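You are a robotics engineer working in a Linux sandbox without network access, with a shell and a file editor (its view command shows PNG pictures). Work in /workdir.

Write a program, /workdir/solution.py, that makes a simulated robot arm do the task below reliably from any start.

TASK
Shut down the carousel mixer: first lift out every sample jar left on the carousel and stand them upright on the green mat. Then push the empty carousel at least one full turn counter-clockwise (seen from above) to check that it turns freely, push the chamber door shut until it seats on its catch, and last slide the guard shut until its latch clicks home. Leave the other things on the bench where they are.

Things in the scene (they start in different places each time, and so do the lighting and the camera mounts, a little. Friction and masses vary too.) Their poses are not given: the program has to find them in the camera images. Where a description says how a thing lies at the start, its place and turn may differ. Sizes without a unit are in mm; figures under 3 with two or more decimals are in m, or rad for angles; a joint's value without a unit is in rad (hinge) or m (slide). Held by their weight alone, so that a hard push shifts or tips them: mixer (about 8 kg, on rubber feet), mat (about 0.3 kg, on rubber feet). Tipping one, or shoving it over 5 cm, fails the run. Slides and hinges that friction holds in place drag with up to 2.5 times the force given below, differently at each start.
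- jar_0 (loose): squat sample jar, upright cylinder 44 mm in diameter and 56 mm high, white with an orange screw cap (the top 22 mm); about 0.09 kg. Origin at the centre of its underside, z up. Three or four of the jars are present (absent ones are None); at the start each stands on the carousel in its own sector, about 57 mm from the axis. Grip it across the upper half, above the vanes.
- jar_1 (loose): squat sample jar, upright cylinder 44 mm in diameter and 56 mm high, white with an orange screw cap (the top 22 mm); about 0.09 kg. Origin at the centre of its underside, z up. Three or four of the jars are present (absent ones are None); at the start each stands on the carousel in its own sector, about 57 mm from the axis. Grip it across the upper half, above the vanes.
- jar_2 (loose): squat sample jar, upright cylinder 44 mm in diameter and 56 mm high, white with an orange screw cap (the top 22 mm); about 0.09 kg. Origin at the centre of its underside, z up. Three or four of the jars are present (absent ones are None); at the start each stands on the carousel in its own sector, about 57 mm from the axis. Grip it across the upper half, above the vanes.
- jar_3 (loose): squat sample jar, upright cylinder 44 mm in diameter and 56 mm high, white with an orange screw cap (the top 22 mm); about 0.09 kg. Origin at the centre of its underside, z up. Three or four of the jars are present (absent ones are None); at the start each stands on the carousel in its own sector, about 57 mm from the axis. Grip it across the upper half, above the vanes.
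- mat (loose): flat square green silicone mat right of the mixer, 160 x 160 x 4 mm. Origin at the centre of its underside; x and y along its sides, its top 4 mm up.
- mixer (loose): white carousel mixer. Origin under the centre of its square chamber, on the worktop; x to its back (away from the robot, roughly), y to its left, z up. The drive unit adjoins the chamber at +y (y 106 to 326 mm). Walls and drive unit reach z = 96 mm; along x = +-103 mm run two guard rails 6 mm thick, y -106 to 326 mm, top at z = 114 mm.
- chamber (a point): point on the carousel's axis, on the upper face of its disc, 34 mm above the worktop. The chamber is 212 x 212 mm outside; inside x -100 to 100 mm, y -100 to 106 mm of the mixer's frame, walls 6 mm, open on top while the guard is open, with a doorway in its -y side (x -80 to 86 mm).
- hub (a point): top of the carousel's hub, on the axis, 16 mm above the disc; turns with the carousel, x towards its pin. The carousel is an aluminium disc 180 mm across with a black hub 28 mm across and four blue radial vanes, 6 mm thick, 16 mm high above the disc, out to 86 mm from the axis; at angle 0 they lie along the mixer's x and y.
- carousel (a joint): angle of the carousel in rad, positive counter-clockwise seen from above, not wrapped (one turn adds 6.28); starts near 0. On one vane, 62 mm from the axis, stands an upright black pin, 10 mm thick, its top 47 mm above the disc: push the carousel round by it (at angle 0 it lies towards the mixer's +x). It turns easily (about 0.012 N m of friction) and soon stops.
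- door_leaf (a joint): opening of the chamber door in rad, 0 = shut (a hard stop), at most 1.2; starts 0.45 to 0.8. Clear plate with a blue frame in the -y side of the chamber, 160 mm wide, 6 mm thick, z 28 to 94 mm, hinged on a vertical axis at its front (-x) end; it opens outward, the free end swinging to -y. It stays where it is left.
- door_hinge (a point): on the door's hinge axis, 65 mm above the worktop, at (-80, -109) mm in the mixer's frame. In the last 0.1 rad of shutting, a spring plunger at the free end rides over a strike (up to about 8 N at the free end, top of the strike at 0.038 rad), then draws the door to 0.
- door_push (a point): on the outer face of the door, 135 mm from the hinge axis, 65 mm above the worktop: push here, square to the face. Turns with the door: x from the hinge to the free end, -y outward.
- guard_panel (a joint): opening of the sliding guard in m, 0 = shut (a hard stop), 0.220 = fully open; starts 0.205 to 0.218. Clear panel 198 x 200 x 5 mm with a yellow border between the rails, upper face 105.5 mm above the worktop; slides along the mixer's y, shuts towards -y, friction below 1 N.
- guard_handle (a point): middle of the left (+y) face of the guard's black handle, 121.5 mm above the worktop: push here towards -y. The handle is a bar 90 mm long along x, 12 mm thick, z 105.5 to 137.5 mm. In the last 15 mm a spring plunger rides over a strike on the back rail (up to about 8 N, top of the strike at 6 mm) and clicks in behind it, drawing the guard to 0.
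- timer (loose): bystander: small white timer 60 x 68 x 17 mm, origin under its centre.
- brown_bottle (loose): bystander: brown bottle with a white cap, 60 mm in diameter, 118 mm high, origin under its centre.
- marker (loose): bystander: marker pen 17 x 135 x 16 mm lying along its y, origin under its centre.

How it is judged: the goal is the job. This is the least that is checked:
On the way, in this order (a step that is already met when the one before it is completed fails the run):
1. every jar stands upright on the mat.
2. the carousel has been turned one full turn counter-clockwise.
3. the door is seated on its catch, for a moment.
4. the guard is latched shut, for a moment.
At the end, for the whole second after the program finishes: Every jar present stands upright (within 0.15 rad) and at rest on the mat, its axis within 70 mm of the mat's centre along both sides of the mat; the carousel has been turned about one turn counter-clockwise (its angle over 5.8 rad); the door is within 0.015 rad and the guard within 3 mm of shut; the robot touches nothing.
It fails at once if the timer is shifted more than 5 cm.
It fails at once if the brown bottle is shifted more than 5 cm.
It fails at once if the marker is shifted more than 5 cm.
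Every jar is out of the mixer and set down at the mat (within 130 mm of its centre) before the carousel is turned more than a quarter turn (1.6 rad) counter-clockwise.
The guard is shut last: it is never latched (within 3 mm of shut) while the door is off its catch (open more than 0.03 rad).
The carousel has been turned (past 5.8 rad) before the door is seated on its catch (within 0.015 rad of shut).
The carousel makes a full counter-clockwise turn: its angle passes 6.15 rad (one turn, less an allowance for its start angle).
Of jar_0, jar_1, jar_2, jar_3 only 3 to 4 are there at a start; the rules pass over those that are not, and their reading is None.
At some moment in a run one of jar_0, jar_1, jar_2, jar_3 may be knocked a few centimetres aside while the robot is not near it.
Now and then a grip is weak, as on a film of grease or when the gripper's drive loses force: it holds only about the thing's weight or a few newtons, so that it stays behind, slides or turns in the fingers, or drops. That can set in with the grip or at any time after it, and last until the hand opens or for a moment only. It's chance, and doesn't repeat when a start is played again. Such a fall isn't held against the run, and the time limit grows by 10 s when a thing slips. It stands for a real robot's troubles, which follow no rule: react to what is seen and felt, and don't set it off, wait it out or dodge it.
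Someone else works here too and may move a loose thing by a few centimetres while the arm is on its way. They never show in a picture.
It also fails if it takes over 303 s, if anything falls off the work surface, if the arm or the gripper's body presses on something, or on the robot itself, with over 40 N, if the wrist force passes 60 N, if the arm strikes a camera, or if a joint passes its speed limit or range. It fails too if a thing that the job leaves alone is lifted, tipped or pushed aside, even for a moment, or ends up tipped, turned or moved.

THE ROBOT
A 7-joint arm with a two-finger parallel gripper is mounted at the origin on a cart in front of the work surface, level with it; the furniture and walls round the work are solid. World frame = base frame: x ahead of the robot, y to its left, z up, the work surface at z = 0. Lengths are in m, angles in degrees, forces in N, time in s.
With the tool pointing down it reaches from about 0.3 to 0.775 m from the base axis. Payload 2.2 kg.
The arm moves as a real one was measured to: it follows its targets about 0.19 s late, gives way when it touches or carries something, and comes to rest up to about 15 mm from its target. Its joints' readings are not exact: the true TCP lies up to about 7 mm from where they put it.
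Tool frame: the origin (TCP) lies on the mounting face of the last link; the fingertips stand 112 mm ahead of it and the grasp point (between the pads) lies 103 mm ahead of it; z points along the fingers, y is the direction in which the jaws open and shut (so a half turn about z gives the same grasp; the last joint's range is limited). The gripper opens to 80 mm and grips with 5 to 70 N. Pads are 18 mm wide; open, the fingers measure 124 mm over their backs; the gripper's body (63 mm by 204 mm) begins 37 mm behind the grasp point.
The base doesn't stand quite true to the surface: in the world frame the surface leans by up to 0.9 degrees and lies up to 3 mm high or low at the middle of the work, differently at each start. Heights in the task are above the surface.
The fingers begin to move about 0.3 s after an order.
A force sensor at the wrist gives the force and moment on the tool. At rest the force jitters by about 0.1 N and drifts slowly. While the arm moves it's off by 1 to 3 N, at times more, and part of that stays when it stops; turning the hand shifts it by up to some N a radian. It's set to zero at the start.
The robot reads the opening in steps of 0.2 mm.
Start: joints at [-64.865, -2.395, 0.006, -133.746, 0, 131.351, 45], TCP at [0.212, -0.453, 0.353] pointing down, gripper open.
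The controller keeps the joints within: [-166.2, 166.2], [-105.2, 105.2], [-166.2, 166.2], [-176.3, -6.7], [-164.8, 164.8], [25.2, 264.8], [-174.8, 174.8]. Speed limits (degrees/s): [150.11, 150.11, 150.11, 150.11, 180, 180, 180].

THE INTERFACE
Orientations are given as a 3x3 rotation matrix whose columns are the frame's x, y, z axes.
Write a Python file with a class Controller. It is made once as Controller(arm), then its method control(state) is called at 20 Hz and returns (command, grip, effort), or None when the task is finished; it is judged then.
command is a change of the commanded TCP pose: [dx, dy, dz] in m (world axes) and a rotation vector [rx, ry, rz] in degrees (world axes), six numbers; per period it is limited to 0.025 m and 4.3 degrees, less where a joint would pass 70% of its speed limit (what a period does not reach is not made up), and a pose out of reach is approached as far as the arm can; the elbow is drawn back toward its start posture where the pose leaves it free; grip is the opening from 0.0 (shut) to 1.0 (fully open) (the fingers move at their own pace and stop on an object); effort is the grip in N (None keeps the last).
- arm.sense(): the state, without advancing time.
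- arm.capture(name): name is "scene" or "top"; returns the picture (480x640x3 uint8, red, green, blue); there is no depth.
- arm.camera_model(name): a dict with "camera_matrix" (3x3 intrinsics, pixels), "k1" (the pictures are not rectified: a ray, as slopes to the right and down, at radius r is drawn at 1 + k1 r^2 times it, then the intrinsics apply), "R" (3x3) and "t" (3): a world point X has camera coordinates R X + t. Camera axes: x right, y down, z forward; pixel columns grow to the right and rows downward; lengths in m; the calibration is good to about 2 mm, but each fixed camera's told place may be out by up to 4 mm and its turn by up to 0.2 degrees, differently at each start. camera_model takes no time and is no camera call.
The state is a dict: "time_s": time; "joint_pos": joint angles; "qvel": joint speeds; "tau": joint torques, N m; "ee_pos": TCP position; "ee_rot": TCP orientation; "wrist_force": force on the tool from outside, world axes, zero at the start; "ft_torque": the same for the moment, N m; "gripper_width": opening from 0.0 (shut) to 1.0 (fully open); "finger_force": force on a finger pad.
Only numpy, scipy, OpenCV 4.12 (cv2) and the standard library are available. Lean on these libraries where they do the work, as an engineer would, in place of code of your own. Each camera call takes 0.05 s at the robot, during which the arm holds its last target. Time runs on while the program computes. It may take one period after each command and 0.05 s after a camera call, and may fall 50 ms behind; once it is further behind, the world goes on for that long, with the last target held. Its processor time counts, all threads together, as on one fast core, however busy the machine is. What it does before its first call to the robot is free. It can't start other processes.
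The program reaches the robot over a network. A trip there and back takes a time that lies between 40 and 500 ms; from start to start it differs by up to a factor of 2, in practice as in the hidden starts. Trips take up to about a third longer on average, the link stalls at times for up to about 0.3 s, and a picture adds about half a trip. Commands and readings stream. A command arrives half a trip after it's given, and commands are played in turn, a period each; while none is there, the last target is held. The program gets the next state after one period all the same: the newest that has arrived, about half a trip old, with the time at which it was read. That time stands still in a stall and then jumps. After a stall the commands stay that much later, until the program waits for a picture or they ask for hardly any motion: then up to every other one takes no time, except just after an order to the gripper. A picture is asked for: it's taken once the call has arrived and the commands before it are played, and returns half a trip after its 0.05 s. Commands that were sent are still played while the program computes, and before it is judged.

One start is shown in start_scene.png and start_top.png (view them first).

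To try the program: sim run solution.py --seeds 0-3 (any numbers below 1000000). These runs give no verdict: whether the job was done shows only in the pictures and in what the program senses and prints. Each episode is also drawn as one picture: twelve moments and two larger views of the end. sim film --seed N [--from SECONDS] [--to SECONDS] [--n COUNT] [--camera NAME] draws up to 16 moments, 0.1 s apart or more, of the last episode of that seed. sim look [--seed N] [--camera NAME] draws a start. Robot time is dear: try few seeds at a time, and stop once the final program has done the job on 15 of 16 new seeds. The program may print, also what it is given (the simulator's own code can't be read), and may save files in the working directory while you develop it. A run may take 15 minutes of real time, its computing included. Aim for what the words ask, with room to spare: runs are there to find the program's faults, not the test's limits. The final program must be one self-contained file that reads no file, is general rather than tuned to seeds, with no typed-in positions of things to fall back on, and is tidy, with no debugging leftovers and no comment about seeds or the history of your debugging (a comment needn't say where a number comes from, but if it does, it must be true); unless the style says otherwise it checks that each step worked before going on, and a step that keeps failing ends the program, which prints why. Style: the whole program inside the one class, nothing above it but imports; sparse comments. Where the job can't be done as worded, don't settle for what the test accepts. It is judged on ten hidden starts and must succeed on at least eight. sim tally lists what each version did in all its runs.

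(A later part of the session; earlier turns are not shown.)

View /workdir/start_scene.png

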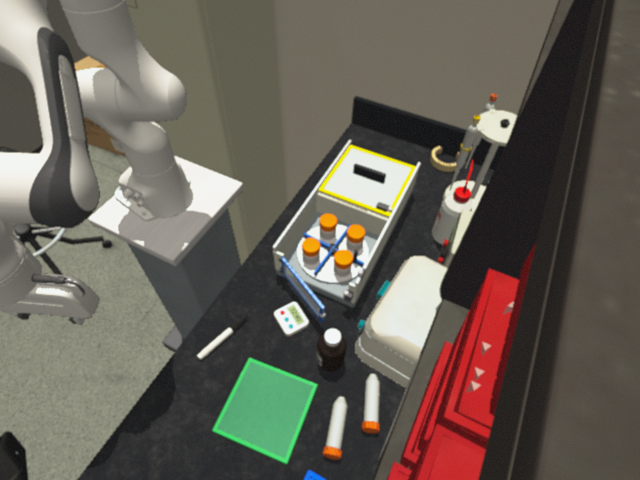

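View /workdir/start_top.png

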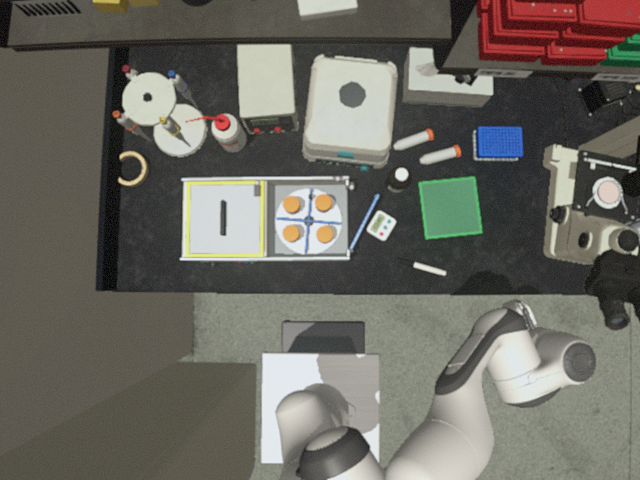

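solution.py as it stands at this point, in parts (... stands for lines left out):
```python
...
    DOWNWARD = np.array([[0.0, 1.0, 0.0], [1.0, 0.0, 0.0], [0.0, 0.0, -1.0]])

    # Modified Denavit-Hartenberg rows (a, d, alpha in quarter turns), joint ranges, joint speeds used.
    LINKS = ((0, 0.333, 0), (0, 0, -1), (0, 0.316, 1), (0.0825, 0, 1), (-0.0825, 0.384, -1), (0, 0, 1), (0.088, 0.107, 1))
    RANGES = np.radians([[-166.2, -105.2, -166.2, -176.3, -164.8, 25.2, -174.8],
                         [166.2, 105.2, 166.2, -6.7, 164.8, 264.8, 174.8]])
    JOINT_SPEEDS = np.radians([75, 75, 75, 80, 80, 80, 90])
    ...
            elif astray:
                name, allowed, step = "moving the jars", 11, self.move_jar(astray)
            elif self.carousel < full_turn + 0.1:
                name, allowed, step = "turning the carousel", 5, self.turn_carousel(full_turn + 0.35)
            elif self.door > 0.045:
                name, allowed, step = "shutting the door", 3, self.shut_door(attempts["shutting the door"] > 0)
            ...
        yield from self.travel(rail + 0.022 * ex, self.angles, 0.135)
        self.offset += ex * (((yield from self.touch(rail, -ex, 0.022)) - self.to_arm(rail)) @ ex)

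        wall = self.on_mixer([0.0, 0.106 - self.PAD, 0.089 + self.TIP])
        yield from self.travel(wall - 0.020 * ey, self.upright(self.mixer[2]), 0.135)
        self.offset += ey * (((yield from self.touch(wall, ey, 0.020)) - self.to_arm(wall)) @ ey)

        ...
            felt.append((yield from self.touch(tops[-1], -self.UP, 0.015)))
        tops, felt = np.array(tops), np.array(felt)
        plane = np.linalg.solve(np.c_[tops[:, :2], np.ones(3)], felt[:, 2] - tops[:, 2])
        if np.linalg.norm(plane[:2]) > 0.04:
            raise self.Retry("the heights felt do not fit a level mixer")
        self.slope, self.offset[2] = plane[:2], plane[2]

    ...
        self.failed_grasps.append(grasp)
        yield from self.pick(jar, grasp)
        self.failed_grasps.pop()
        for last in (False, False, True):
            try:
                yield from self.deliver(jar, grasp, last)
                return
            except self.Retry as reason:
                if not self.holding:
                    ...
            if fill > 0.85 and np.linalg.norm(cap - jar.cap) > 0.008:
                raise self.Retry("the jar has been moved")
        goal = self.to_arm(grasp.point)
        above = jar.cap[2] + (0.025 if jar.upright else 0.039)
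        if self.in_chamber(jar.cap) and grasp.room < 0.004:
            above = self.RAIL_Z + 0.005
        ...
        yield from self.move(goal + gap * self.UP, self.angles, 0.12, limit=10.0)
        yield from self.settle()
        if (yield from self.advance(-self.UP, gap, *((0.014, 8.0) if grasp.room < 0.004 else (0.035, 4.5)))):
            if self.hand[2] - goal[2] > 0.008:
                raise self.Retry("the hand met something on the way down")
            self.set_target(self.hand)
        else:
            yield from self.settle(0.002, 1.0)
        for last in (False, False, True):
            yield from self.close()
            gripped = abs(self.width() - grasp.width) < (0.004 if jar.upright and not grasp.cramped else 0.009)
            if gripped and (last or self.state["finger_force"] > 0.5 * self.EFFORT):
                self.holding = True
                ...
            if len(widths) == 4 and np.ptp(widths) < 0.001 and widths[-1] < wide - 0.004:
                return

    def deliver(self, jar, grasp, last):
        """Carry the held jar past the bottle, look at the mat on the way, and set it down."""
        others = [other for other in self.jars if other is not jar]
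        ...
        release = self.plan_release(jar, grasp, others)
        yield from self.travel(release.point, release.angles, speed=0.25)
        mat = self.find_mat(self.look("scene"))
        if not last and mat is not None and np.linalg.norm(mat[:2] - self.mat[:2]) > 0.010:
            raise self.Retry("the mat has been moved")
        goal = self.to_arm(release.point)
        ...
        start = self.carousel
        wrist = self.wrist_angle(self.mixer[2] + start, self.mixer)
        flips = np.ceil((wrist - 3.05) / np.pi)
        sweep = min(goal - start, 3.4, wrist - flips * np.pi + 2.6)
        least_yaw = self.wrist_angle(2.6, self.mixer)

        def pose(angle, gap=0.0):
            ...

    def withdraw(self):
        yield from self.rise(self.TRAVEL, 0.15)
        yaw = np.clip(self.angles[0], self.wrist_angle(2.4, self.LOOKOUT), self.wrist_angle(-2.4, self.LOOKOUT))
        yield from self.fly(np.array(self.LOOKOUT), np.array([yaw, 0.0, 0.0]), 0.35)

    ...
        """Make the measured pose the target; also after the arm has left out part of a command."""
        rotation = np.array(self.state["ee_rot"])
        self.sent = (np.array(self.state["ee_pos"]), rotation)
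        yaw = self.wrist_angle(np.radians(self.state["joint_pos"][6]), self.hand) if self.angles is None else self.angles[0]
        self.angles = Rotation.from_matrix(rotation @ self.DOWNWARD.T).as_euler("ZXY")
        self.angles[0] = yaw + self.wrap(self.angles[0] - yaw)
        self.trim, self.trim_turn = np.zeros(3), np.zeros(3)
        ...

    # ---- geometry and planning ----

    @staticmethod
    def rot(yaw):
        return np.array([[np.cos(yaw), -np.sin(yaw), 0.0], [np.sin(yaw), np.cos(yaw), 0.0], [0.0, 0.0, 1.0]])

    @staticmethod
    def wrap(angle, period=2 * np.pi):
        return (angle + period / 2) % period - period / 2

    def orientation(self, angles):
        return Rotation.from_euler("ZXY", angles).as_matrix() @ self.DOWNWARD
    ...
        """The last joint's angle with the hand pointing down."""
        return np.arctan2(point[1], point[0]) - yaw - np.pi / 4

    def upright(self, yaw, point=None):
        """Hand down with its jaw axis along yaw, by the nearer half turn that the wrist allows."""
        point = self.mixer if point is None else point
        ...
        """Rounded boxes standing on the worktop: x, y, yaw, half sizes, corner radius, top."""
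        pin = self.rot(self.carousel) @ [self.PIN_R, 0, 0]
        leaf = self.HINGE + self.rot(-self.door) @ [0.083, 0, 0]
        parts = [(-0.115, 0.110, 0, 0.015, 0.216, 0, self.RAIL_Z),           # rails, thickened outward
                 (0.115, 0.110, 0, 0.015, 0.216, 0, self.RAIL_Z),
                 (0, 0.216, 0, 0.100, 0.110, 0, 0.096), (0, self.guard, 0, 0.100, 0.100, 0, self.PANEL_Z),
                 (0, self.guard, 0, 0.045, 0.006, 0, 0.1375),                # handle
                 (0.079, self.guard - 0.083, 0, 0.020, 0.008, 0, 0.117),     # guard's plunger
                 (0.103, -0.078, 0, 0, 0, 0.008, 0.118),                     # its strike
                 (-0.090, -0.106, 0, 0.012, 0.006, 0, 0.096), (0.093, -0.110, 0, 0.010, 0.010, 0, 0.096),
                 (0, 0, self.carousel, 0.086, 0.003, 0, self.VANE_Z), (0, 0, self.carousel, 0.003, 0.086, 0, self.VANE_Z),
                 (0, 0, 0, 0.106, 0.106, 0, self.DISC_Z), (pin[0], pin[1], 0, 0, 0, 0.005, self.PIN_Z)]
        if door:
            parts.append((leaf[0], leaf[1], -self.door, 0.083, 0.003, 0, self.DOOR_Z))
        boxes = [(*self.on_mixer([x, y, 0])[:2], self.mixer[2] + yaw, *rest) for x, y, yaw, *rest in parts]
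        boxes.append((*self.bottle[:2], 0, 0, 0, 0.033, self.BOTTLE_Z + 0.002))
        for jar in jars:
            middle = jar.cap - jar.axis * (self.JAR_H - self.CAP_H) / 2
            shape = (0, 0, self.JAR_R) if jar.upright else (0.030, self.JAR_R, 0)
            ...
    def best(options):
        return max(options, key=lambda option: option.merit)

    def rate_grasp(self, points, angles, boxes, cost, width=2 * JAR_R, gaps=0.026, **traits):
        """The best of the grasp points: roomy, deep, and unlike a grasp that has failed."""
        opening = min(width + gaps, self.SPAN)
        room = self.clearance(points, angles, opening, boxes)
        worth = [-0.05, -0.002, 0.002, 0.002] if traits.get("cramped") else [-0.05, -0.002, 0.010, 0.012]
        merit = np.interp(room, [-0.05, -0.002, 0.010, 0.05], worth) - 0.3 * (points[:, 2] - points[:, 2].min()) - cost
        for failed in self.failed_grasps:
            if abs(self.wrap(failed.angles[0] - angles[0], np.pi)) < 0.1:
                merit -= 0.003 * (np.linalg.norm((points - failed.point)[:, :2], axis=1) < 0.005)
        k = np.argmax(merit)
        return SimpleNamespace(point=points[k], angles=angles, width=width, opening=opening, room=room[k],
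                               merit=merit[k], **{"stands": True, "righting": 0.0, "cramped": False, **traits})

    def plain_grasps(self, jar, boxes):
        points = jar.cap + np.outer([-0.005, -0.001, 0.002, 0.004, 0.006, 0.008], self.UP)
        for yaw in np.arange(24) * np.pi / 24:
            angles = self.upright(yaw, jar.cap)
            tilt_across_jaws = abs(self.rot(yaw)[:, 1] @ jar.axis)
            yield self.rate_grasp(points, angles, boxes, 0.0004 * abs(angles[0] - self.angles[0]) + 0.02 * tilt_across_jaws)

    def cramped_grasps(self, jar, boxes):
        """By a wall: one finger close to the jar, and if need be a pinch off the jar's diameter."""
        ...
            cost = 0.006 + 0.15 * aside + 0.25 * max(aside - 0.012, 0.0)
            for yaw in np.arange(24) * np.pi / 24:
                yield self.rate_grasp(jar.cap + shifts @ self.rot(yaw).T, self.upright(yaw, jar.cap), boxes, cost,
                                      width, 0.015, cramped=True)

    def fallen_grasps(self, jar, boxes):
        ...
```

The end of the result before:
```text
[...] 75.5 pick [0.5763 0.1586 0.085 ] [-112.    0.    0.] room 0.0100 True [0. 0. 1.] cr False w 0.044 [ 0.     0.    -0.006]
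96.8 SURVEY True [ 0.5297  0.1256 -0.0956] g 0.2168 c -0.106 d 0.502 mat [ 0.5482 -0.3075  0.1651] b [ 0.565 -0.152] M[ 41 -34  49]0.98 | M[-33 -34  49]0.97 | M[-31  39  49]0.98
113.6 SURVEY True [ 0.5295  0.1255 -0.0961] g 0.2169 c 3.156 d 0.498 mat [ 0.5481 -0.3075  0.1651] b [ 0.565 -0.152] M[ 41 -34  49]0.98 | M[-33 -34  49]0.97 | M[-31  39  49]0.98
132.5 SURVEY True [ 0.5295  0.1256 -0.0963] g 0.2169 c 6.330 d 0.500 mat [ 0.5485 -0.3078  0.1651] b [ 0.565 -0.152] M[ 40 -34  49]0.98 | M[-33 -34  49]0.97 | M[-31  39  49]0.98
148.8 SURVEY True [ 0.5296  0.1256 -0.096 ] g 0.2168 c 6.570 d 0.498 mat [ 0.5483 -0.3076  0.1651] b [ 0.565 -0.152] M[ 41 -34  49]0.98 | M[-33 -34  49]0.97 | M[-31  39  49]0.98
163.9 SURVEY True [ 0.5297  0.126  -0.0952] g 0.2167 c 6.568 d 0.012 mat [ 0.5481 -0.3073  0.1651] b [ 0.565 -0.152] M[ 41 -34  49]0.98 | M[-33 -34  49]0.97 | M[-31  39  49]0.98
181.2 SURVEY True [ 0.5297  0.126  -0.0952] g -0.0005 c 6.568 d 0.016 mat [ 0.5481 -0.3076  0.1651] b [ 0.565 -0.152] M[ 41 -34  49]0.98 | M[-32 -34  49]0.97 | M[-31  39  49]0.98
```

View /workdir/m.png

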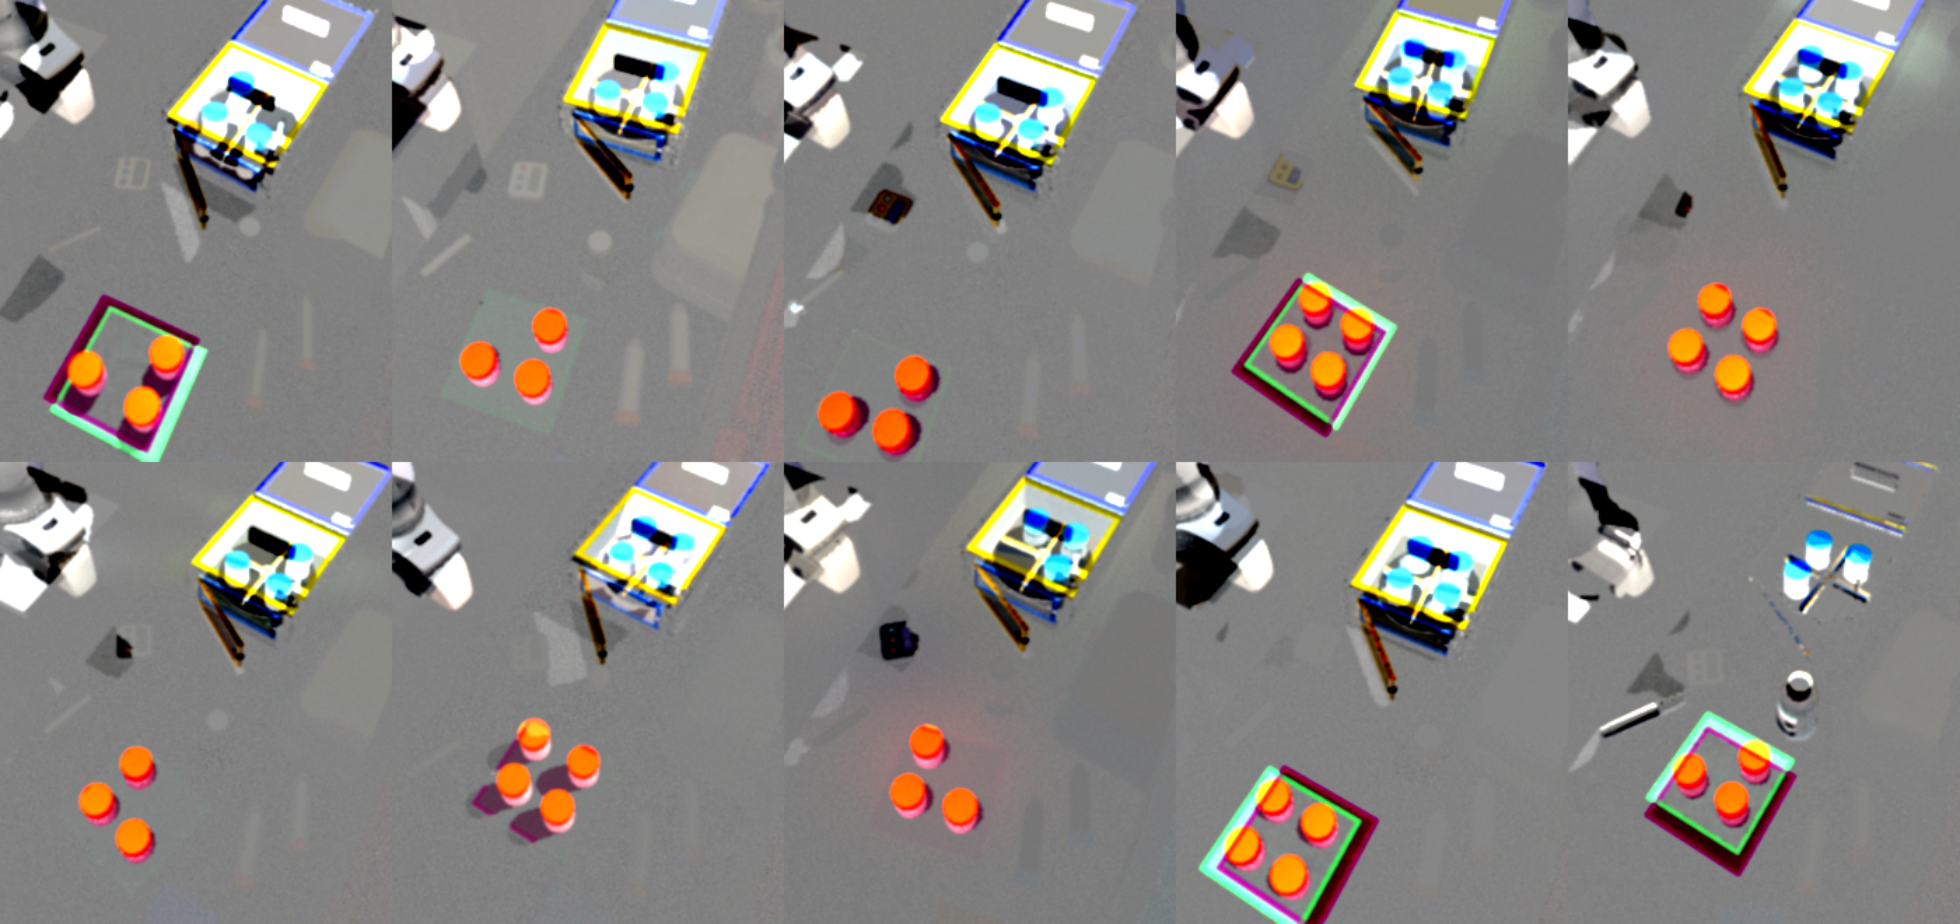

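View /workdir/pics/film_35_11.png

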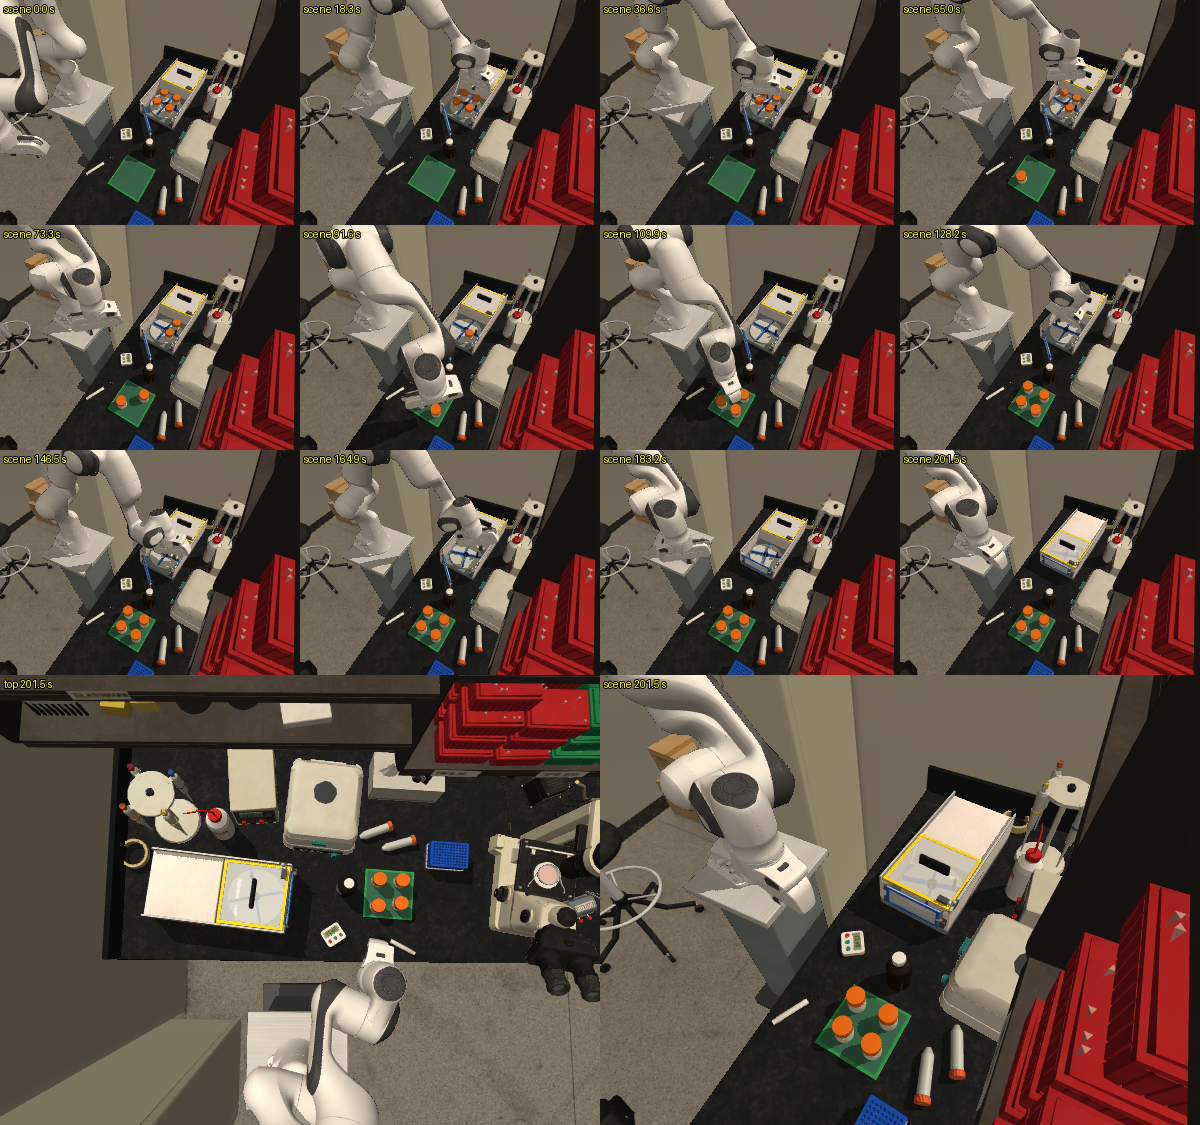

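```bash
cd /workdir; python3 - <<'E'
s=open('solution.py').read()
def between(a,b,new):
    global s
    i=s.index(a);j=s.index(b,i);s=s[:i]+new+s[j:]
def rep(a,b):
    global s
    assert a in s,a
    s=s.replace(a,b)
rep("full_turn + 0.35","full_turn + 0.55")
rep("goal - start, 3.4,","goal - start, 3.7,")
rep('''        wall = self.on_mixer([0.0, 0.106 - self.PAD, 0.089 + self.TIP])
''','''        wall = max(self.on_mixer([[x, 0.106 - self.PAD, 0.089 + self.TIP] for x in (0.0, -0.04, 0.04)]),
                   key=lambda spot: min(np.linalg.norm(spot - jar.cap) for jar in self.jars))
''')
rep('''        if np.linalg.norm(plane[:2]) > 0.04:
            raise self.Retry("the heights felt do not fit a level mixer")''','''        if np.linalg.norm(plane[:2]) > 0.04 or np.abs(self.offset[:2]).max() > 0.017:
            raise self.Retry("what was felt does not fit what is seen")''')
rep('''        for last in (False, False, True):
            try:
                yield from self.deliver(jar, grasp, last)''','''        for attempt in range(3):
            try:
                yield from self.deliver(jar, grasp, check_mat=attempt < 2)''')
rep("def deliver(self, jar, grasp, last):","def deliver(self, jar, grasp, check_mat):")
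rep("if not last and mat is not None","if check_mat and mat is not None")
between("        above = jar.cap[2] + (0.025","            if self.hand[2] - goal[2] > 0.008",'''        above, speed, threshold = jar.cap[2] + (0.025 if jar.upright else 0.039), 0.035, 4.5
        if self.in_chamber(jar.cap) and grasp.room < 0.004:     # a finger may have to slide down a wall
            above, speed, threshold = self.RAIL_Z + 0.005, 0.014, 8.0
        gap = above + self.TIP - grasp.point[2]
        yield from self.move(goal + gap * self.UP, self.angles, 0.12, limit=10.0)
        yield from self.settle()
        if (yield from self.advance(-self.UP, gap, speed, threshold)):
''')
rep('''        for last in (False, False, True):
            yield from self.close()
            gripped = abs(self.width() - grasp.width) < (0.004 if jar.upright and not grasp.cramped else 0.009)
            if gripped and (last or''','''        tolerance = 0.004 if jar.upright and not grasp.cramped else 0.009
        for attempt in range(3):
            yield from self.close()
            gripped = abs(self.width() - grasp.width) < tolerance
            if gripped and (attempt == 2 or''')
rep('''        yaw = self.wrist_angle(np.radians(self.state["joint_pos"][6]), self.hand) if self.angles is None else self.angles[0]
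        self.angles = Rotation''','''        yaw = self.yaw_for_wrist(np.radians(self.state["joint_pos"][6]), self.hand)
        if self.angles is not None:
            yaw = self.angles[0]
        self.angles = Rotation''')
rep("self.wrist_angle(2.6, self.mixer)","self.yaw_for_wrist(2.6, self.mixer)")
rep("self.wrist_angle(2.4, self.LOOKOUT), self.wrist_angle(-2.4, self.LOOKOUT)","self.yaw_for_wrist(2.4, self.LOOKOUT), self.yaw_for_wrist(-2.4, self.LOOKOUT)")
rep('''    def upright(self''','''    @staticmethod
    def yaw_for_wrist(wrist, point):
        return np.arctan2(point[1], point[0]) - wrist - np.pi / 4

    def upright(self''')
rep("(0.0825, 0, 1), (-0.0825, 0.384, -1), (0, 0, 1), (0.088, 0.107, 1))","(0.0825, 0, 1),\n             (-0.0825, 0.384, -1), (0, 0, 1), (0.088, 0.107, 1))")
between("    def rate_grasp","        for failed in",'''    def rate_grasp(self, points, angles, boxes, cost, width=2 * JAR_R, stands=True, righting=0.0, cramped=False):
        """The best of the grasp points: roomy, deep, and unlike a grasp that has failed."""
        opening = min(width + (0.015 if cramped else 0.026), self.SPAN)
        room = self.clearance(points, angles, opening, boxes)
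        worth = [-0.05, -0.002, 0.002, 0.002] if cramped else [-0.05, -0.002, 0.010, 0.012]
        shallowness = points[:, 2] - points[:, 2].min()
        merit = np.interp(room, [-0.05, -0.002, 0.010, 0.05], worth) - 0.3 * shallowness - cost
''')
rep('''**{"stands": True, "righting": 0.0, "cramped": False, **traits})''',"stands=stands, righting=righting, cramped=cramped)")
rep("width, 0.015, cramped=True)","width, cramped=True)")
rep('''            tilt_across_jaws = abs(self.rot(yaw)[:, 1] @ jar.axis)
            yield self.rate_grasp(points, angles, boxes, 0.0004 * abs(angles[0] - self.angles[0]) + 0.02 * tilt_across_jaws)''','''            tilt_across_jaws = abs(self.rot(yaw)[:, 1] @ jar.axis)
            cost = 0.0004 * abs(angles[0] - self.angles[0]) + 0.02 * tilt_across_jaws
            yield self.rate_grasp(points, angles, boxes, cost)''')
between("        parts = [(-0.115","        if door:",'''        parts = [(-0.115, 0.110, 0, 0.015, 0.216, 0, self.RAIL_Z),           # rails, thickened outward
                 (0.115, 0.110, 0, 0.015, 0.216, 0, self.RAIL_Z),
                 (0, 0.216, 0, 0.100, 0.110, 0, 0.096),                      # drive unit
                 (0, self.guard, 0, 0.100, 0.100, 0, self.PANEL_Z),
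                 (0, self.guard, 0, 0.045, 0.006, 0, 0.1375),                # handle
                 (0.079, self.guard - 0.083, 0, 0.020, 0.008, 0, 0.117),     # guard's plunger
                 (0.103, -0.078, 0, 0, 0, 0.008, 0.118),                     # its strike
                 (-0.090, -0.106, 0, 0.012, 0.006, 0, 0.096),                # door posts
                 (0.093, -0.110, 0, 0.010, 0.010, 0, 0.096),
                 (0, 0, self.carousel, 0.086, 0.003, 0, self.VANE_Z),
                 (0, 0, self.carousel, 0.003, 0.086, 0, self.VANE_Z),
                 (0, 0, 0, 0.106, 0.106, 0, self.DISC_Z),
                 (pin[0], pin[1], 0, 0, 0, 0.005, self.PIN_Z)]
''')
open('solution.py','w').write(s)
E
awk 'length>120{print FILENAME":"NR": "$0}' solution.py; sed -n '/# ---- vision/,$p' solution.py
sed -i 's/def deliver(s,jar,grasp,last)/def deliver(s,jar,grasp,check_mat)/; s/deliver(s,jar,grasp,last)/deliver(s,jar,grasp,check_mat)/' drop.txt
(cat solution.py wrap.txt drop.txt; echo "DROPS={1:(lambda s:s.on_mixer([-.045,-.012,0]),0,.135),3:(lambda s:s.on_mixer([.012,-.03,0]),0,.135)}") > devd.py; sim run devd.py --seeds 4 | cut -c1-200; tail -n +13 logs/017.txt | grep -v track | cut -c1-260
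```

```text
solution.py:701:                 options.append(SimpleNamespace(point=points[k], angles=angles, opening=opening, merit=merit[k], room=room[k]))
solution.py:813:         vanes = np.vstack([np.outer(np.linspace(-0.08, 0.08, 24), axis) for axis in np.eye(3)[:2]]) + self.VANE_Z * self.UP
solution.py:1001:             lying.append((value + 60 * self.sample(top, "white", body).mean(), value, [p[0], p[1], low[2], p[2], np.pi / 2]))
    # ---- vision ----

    def look(self, name):
        picture = cv2.GaussianBlur(self.arm.capture(name).astype(np.float32), (0, 0), 0.7)
        pixels = picture[::3, ::3].reshape(-1, 3)
        pale = pixels[(pixels.min(1) > 0.8 * np.quantile(pixels.min(1), 0.95)) & (pixels.max(1) < 250)]
        picture *= np.median(pale.mean(1, keepdims=True) / pale, axis=0)
        red, green, blue = cv2.split(picture)
        bright = np.maximum(np.maximum(red, green), blue)
        scale = bright + 30
        warm = (np.minimum(red, 1.6 * green) - blue) / scale
        orange = np.clip((warm - 0.14) / 0.14, 0, 1) * np.clip((bright - 60) / 20, 0, 1)
        return SimpleNamespace(camera=self.cameras[name], warm=warm, orange=orange, bright=bright / 255,
                               fine=cv2.resize(orange, None, fx=3, fy=3), blue=(blue - red) / scale,
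                               green=(green - np.maximum(red, blue)) / scale,
                               white=np.minimum(np.minimum(red, green), blue) / 255)

    @staticmethod
    def project(camera, points):
        local = np.asarray(points) @ camera["R"].T + camera["t"]
        slopes = local[..., :2] / local[..., 2:]
        slopes = slopes * (1 + camera["k1"] * (slopes ** 2).sum(-1, keepdims=True))
        matrix = camera["camera_matrix"]
        return slopes * np.diag(matrix)[:2] + matrix[:2, 2]

    @staticmethod
    def slide(camera, point, height):
        """The point at another height on the same line of sight."""
        eye = -camera["R"].T @ camera["t"]
        return eye + (point - eye) * (height - eye[2]) / (point[2] - eye[2])

    def sample(self, view, layer, points):
        pixels = self.project(view.camera, points)
        return map_coordinates(getattr(view, layer), [pixels[..., 1], pixels[..., 0]], order=1, mode="nearest")

    def plan_view(self, view, layer, height, cell):
        """The layer resampled on a level grid (rows along x), and the grid's points."""
        x, y = np.meshgrid(np.arange(*self.BENCH[:2], cell), np.arange(*self.BENCH[2:], cell), indexing="ij")
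        points = np.dstack([x, y, np.full_like(x, height)])
        pixels = self.project(view.camera, points).astype(np.float32)
        return cv2.remap(getattr(view, layer), pixels, None, cv2.INTER_LINEAR), points

    @staticmethod
    def disc(radius):
        reach = np.arange(-int(radius), int(radius) + 1)
        return (np.hypot(*np.meshgrid(reach, reach)) <= radius).astype(np.float32)

    def disc_mean(self, image, radius):
        return cv2.filter2D(image, -1, self.disc(radius) / self.disc(radius).sum())

    @staticmethod
    def maximise(score, start, steps):
        simplex = np.vstack([np.zeros(len(steps)), np.eye(len(steps))])
        result = minimize(lambda u: -score(start + u * steps), simplex[0], method="Nelder-Mead",
                          options={"initial_simplex": simplex, "xatol": 0.03, "fatol": np.inf, "maxfev": 400})
        return start + result.x * steps, -result.fun

    def first_survey(self):
        top, scene = self.look("top"), self.look("scene")
        self.find_mixer(top)
        self.mat = self.find_mat(top)
        if self.mat is None:
            raise self.Failure("the mat is not in sight")
        chamber = self.outline(top, self.on_mixer([[x, y, 0.08] for x in (-0.1, 0.1) for y in (-0.1, 0.1)]))
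        self.scenery = cv2.dilate(np.uint8((top.orange > 0.3) & ~chamber), np.uint8(self.disc(4))) > 0
        self.scenery &= ~self.outline(top, self.on_mixer([[x, y, 0.1] for x in (-0.11, 0.11) for y in (-0.11, 0.33)]))
        caps = [self.track_cap(top, self.slide(top.camera, spot, 0.079), 0.0)[0]
                for spot in self.cap_spots(top) if self.in_chamber(spot)]
        self.jar_count = len(caps)
        if self.jar_count not in (3, 4):
            raise self.Failure(f"{self.jar_count} jars are seen on the carousel, not three or four")
        self.align_scene(scene, caps)
        self.find_clutter(top)
        if not self.survey(top, scene):
            raise self.Failure("the two cameras disagree about the jars")

    def survey_patiently(self):
        for _ in range(3):
            if self.survey(self.look("top"), self.look("scene")):
                return
            yield from self.move(self.point + [-0.03, -0.09, 0.04], self.angles, 0.2)
            yield from self.wait(0.5)
        raise self.Failure("a jar or the mat is no longer in sight")

    def survey(self, top, scene):
        if self.covered:
            self.find_guard(top)
        else:
            self.find_mixer(top)
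        self.find_door(top)
        self.find_bottle(top, scene)
        mat = self.find_mat(top)
        if mat is None:
            return False
        self.mat = mat
        jars = [self.fit_jar(top, scene, spot) for spot in self.cap_spots(top)[:6]]
        jars.sort(key=lambda jar: -sum(self.cap_match(view, jar.cap, jar.axis)[0] for view in (top, scene)))
        self.jars = [jar for jar in jars if jar.fill > 0.6 and 0.0 < jar.cap[2] < 0.17][:self.jar_count]
        return len(self.jars) == self.jar_count

    def guard_border(self):
        corners = 0.0945 * np.array([[-1, -1, 0], [1, -1, 0], [1, 1, 0], [-1, 1, 0]]) + self.PANEL_Z * self.UP
        return np.linspace(corners, np.roll(corners, 1, 0), 20, axis=1).reshape(-1, 3)

    def find_mixer(self, top):
        """Fit the guard's border, the vanes and the rails, and tell the vanes apart by the pin."""
        border = self.guard_border()
        vanes = np.vstack([np.outer(np.linspace(-0.08, 0.08, 24), axis) for axis in np.eye(3)[:2]]) + self.VANE_Z * self.UP
        rails = np.vstack([np.linspace([x, -0.06, self.RAIL_Z], [x, 0.32, self.RAIL_Z], 40) for x in (-0.103, 0.103)])

        warm, points = self.plan_view(top, "warm", self.PANEL_Z, 0.004)
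        matches = []
        for yaw in np.arange(-0.4, 0.41, 0.04):
            template = np.zeros((71, 71), np.float32)
            outline = np.int32(np.round(35 + (border @ self.rot(yaw).T)[:, 1::-1] / 0.004))
            cv2.polylines(template, [outline], True, 1.0, 2)
            padded = cv2.copyMakeBorder(warm, 35, 35, 35, 35, cv2.BORDER_CONSTANT)
            _, value, _, (column, row) = cv2.minMaxLoc(cv2.matchTemplate(padded, template, cv2.TM_CCOEFF))
            matches.append((value / template.sum(), *points[row, column, :2], yaw))
        strength, *panel = max(matches)
        if strength < 0.08:
            raise self.Failure("the mixer is not in sight")

        slides, turns = np.arange(-0.006, 0.23, 0.003), np.radians(np.arange(-45, 45, 3))
        crosses = np.array([vanes @ self.rot(turn).T for turn in turns])
        crosses = crosses[None] - slides[:, None, None, None] * [0, 1, 0]
        fits = self.sample(top, "blue", self.place_in(panel, crosses)).mean(-1)
        i, j = np.unravel_index(fits.argmax(), fits.shape)

        def score(p):
            return (self.sample(top, "warm", self.place_in(p, border + [0, p[3], 0])).mean()
                    + self.sample(top, "blue", self.place_in(p, vanes @ self.rot(p[4]).T)).mean()
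                    + 0.5 * self.sample(top, "white", self.place_in(p, rails)).mean())

        fit = np.r_[self.place_in(panel, [0, -slides[i], 0])[:2], panel[2], slides[i], turns[j]]
        for size in (1.0, 0.5):
            fit, _ = self.maximise(score, fit, size * np.array([0.003, 0.003, 0.015, 0.003, 0.05]))
        self.mixer, self.guard = fit[:3], fit[3]

        quarters = fit[4] + np.arange(4) * np.pi / 2
        pin = np.linspace([self.PIN_R, 0, 0.065], [self.PIN_R, 0, self.PIN_Z], 4)
        light = [self.sample(top, "bright", self.on_mixer(pin @ self.rot(a).T)).mean() for a in quarters]
        self.carousel += self.wrap(quarters[np.argmin(light)] - self.carousel)

    def find_guard(self, top):
        openings = np.arange(-0.02, 0.23, 0.0005)
        borders = self.guard_border() + openings[:, None, None] * [0, 1, 0]
        self.guard = openings[self.sample(top, "warm", self.on_mixer(borders)).mean(-1).argmax()]

    def find_door(self, top):
        """The outer edge of the blue frame's top gives the angle; the inner one is blurred by its side."""
        openings = np.arange(-0.1, 1.3, 0.002)
        edge = np.linspace([0.08, -0.005, self.DOOR_Z], [0.145, -0.005, self.DOOR_Z], 30)
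        edges = np.array([edge @ self.rot(-opening).T for opening in openings]) + self.HINGE
        edges = self.on_mixer(edges)
        blue = (self.sample(top, "blue", edges) * self.sample(top, "bright", edges)).mean(-1)
        self.door = openings[blue > (blue.max() + np.median(blue)) / 2].max()

    def find_mat(self, view):
        green, points = self.plan_view(view, "green", self.MAT_Z, 0.002)
        mask = cv2.morphologyEx(np.uint8(green > 0.10), cv2.MORPH_OPEN, np.ones((3, 3), np.uint8))
        count, labels, stats, _ = cv2.connectedComponentsWithStats(cv2.dilate(mask, np.ones((5, 5), np.uint8)))
        if count < 2:
            return None
        cells = points[(labels == 1 + stats[1:, cv2.CC_STAT_AREA].argmax()) & (mask > 0)]
        centre, size, angle = cv2.minAreaRect(np.float32(1000 * cells[:, :2]))
        if np.abs(np.array(size) - 160).max() > 14:
            return None
        return np.array([centre[0] / 1000, centre[1] / 1000, self.wrap(np.radians(angle), np.pi / 2)])

    def find_bottle(self, top, scene):
        """A white cap on a dark body, at the same place for both cameras."""
        contrast = []
        for view in (top, scene):
            white, points = self.plan_view(view, "white", self.BOTTLE_Z, 0.003)
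            contrast.append(1.4 * self.disc_mean(white, 4.5) - 1.8 * self.disc_mean(white, 10))
        both = np.minimum(contrast[0], cv2.dilate(contrast[1], np.ones((5, 5), np.uint8)))
        self.bottle = points.reshape(-1, 3)[both.argmax()]

    def find_clutter(self, top):
        """Box in whatever else is on the bench; the broader a thing, the taller it is taken to be."""
        bright, points = self.plan_view(top, "bright", 0.02, 0.004)
        local = self.relative_to(self.mixer, points)
        known = (np.abs(local[..., 0]) < 0.135) & (np.abs(local[..., 1] - 0.12) < 0.26)
        known |= np.abs(self.relative_to(self.mat, points)[..., :2]).max(-1) < 0.088
        known |= points[..., 0] < self.BENCH[0] + 0.02
        mask = np.uint8((bright > np.quantile(bright, 0.25) + 0.22) & ~known)
        self.clutter = []
        for radius, height in ((1.5, 0.018), (9.5, 0.07), (14.5, 0.35)):
            count, labels = cv2.connectedComponents(cv2.morphologyEx(mask, cv2.MORPH_OPEN, np.uint8(self.disc(radius))))
            for label in range(1, count):
                (x, y), (length, width), angle = cv2.minAreaRect(np.float32(points[labels == label][:, :2]))
                half = np.array([length, width]) / 2
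                if half.min() < 0.012 and half.max() > 0.03:      # a pen's dark cap does not show
                    half[half.argmax()] += 0.04
                self.clutter.append((x, y, np.radians(angle), *half, 0.0, height))

    def align_scene(self, scene, caps):
        """Shift the scene camera so that it agrees with the top one on the caps and the mat."""
        camera = scene.camera
        shifts = [np.array([x, y, 0]) for x in np.arange(-5, 6) * 0.004 for y in np.arange(-5, 6) * 0.004]
        shift = max(shifts, key=lambda s: sum(self.cap_match(scene, cap + s, self.UP)[0] for cap in caps))
        pairs = [(cap, self.track_cap(scene, cap + shift, 0.0)[0]) for cap in caps]
        mat = self.find_mat(scene)
        if mat is not None:
            pairs += [([*self.mat[:2], self.MAT_Z], [*mat[:2], self.MAT_Z])] * 2
        true, seen = np.array(pairs).transpose(1, 0, 2)
        pixels = self.project(camera, seen)
        shift = least_squares(lambda s: np.r_[(self.project(camera, true + s) - pixels).ravel(), 40 * s], np.zeros(3)).x
        camera["t"] = camera["t"] + camera["R"] @ shift

    def refresh_mat(self, jars):
        scene = self.look("scene")
        mat = self.find_mat(scene)
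        if mat is not None and np.linalg.norm(mat[:2] - self.mat[:2]) > 0.006:
            self.mat = mat
        for jar in jars:
            if jar.upright and not self.in_chamber(jar.cap):
                cap, fill = self.track_cap(scene, jar.cap)
                if fill > 0.85 and np.linalg.norm(cap - jar.cap) > 0.006:
                    jar.cap = cap

    def outline(self, view, points):
        mask = np.zeros(view.orange.shape, np.uint8)
        cv2.fillConvexPoly(mask, cv2.convexHull(np.int32(np.round(self.project(view.camera, points)))), 1)
        return mask > 0

    def cap_spots(self, top):
        """Blank the guard and the orange scenery, and list the patches big enough to be a cap."""
        panel = self.on_mixer(self.guard_border() * [1.08, 1.08, 1] + [0, self.guard, 0])
        top.orange[self.scenery | self.outline(top, panel)] = 0
        top.fine = cv2.resize(top.orange, None, fx=3, fy=3)
        orange, points = self.plan_view(top, "orange", 0.06, 0.003)
        orange[self.relative_to(self.mixer, points)[..., 1] > 0.115] = 0
        cover, spots = self.disc_mean(orange, 7.3), []
        while cover.max() > 0.35:
            spots.append(points.reshape(-1, 3)[cover.argmax()])
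            cover[np.linalg.norm(points - spots[-1], axis=-1) < 0.036] = 0
        return spots

    def cap_match(self, view, cap, axis):
        """Orange minus other pixels inside the cap's visible outline, and the orange share."""
        side = np.array([-axis[1], axis[0], 0.0]) if abs(axis[2]) < 0.999 else np.array([1.0, 0.0, 0.0])
        side /= np.linalg.norm(side)
        around = np.arange(20) * np.pi / 10
        rim = self.JAR_R * (np.outer(np.cos(around), side) + np.outer(np.sin(around), np.cross(axis, side)))
        levels = np.array([self.CAP_H / 2, -self.CAP_H / 2, self.CAP_H / 2 - self.JAR_H])
        rims = 3 * self.project(view.camera, cap + rim + levels[:, None, None] * axis) + 1
        low = np.clip(np.int32(rims[:2].min((0, 1))) - 1, 0, None)
        high = np.clip(np.int32(rims[:2].max((0, 1))) + 2, 0, None)
        patch = view.fine[low[1]:high[1], low[0]:high[0]]
        if patch.size == 0:
            return 0.0, 0.0
        mask = np.zeros(patch.shape, np.uint8)
        rims = np.int32(16 * (rims - low))
        cv2.fillConvexPoly(mask, cv2.convexHull(rims[:2].reshape(-1, 2)), 1, shift=4)
        if (-view.camera["R"].T @ view.camera["t"] - cap) @ axis < 0:
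            cv2.fillConvexPoly(mask, cv2.convexHull(rims[1:].reshape(-1, 2)), 0, shift=4)
        share = cv2.mean(patch, mask)[0]
        return cv2.countNonZero(mask) * (2 * share - 1) / 9, share

    def track_cap(self, view, cap, reach=0.048):
        """The upright cap that fits best near the given one, and its orange share."""
        def score(xy):
            return self.cap_match(view, np.r_[xy, cap[2]], self.UP)[0]

        start = cap[:2]
        if reach and self.cap_match(view, cap, self.UP)[1] < 0.85:
            steps = np.arange(-reach, reach + 0.001, 0.008)
            shifts = [np.array([x, y]) for x in steps for y in steps if np.hypot(x, y) <= reach]
            start = start + max(shifts, key=lambda shift: score(cap[:2] + shift))
        found = np.r_[self.maximise(score, start, np.full(2, 0.003))[0], cap[2]]
        return found, self.cap_match(view, found, self.UP)[1]

    def fit_jar(self, top, scene, spot):
        """A jar's cap centre and axis: standing if both views allow it, else tilted or lying."""
        def axis_of(heading, tilt):
            return np.array([np.cos(heading) * np.sin(tilt), np.sin(heading) * np.sin(tilt), np.cos(tilt)])

        def score(p):
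            axis = axis_of(p[3], p[4])
            return self.cap_match(top, p[:3], axis)[0] + 0.5 * self.cap_match(scene, p[:3], axis)[0]

        floor = self.support(spot)
        cap, fill = self.track_cap(top, self.slide(top.camera, spot, floor + self.JAR_H - self.CAP_H / 2), 0.0)
        standing = SimpleNamespace(cap=cap, axis=self.UP, upright=True, fill=fill)
        if fill > 0.88 and self.cap_match(scene, cap, self.UP)[1] > 0.88:
            return standing

        low = self.slide(top.camera, spot, floor + self.JAR_R)
        lying = []
        for heading in np.arange(6) * np.pi / 3:
            p, value = self.maximise(lambda q: score([q[0], q[1], low[2], q[2], np.pi / 2]),
                                     np.r_[low[:2], heading], np.array([0.004, 0.004, 0.3]))
            body = [p[0], p[1], low[2] + 0.01] - np.outer([0.022, 0.030, 0.038], axis_of(p[2], np.pi / 2))
            lying.append((value + 60 * self.sample(top, "white", body).mean(), value, [p[0], p[1], low[2], p[2], np.pi / 2]))
        fits = [(score(np.r_[cap, 0, 0]) * 1.10, None), (1.04 * max(lying)[1], max(lying)[2])]
        if self.in_chamber(spot) or max(fits[0][0], fits[1][0]) < 150:
            starts = [np.array(fits[1][1])] + [np.r_[cap, heading, 0.4] for heading in np.arange(3) * 2.1]
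            for start in starts:
                p, value = self.maximise(score, start, np.array([0.004, 0.004, 0.008, 0.5, 0.3]))
                fits.append((value, p))
        p = max(fits, key=lambda fit: fit[0])[1]
        if p is None:
            return standing
        axis = axis_of(p[3], p[4])
        return SimpleNamespace(cap=np.array(p[:3]), axis=axis, upright=False,
                               fill=self.cap_match(top, np.array(p[:3]), axis)[1])
seed 4: ran (44.97 s, 0.68 s of it while the program computed)
  peaks (forces smoothed over 0.04 s; joint_speed as a share of its limit): {'wrist_N': 17.36, 'joint_speed': 0.46}
  printed:
    /workdir/logs/017
    Traceback (most recent call last):
      File "/workdir/devd.py", line 1035, in control
        try: r=Base.control(s, st)
               ~~~~~~~~~~~~^^^^^^^
      File "/workdir/devd.py", line 66, in control
        next(self.job)
        ~~~~^^^^^^^^^^
      File "/workdir/devd.py", line 101, in run
        yield from step
      File "/workdir/devd.py", line 152, in move_jar
        yield from self.deliver(jar, grasp, check_mat=attempt < 2)
      File "/workdir/devd.py", line 1067, in deliver
        s.n+=1
    TypeError: can only concatenate str (not "int") to str
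    
    /workdir/logs/017 43.6 lifted w 0.0428 f 45.0
seed 4 drawn, picture: /workdir/pics/film_36_4.png
1 run
33.9 SURVEY True [ 0.5149  0.1007 -0.111 ] g 0.2171 c 0.026 d 0.574 mat [ 0.5069 -0.3336  0.1974] b [ 0.598 -0.176] C[ 37 -40  79]0.91 | C[40 39 79]0.91 | C[-42  44  79]0.91
33.9 pick [0.5589 0.1355 0.085 ] [45.  0.  0.] room 0.0100 True [0. 0. 1.] cr False w 0.044 [ 0.     0.    -0.006]
41.3   adv [-0. -0. -1.] False at [37.6346 38.2154 91.1163] dF [ 0.6 -0.3  0.4]
43.6 lifted w 0.0428 f 45.0
```

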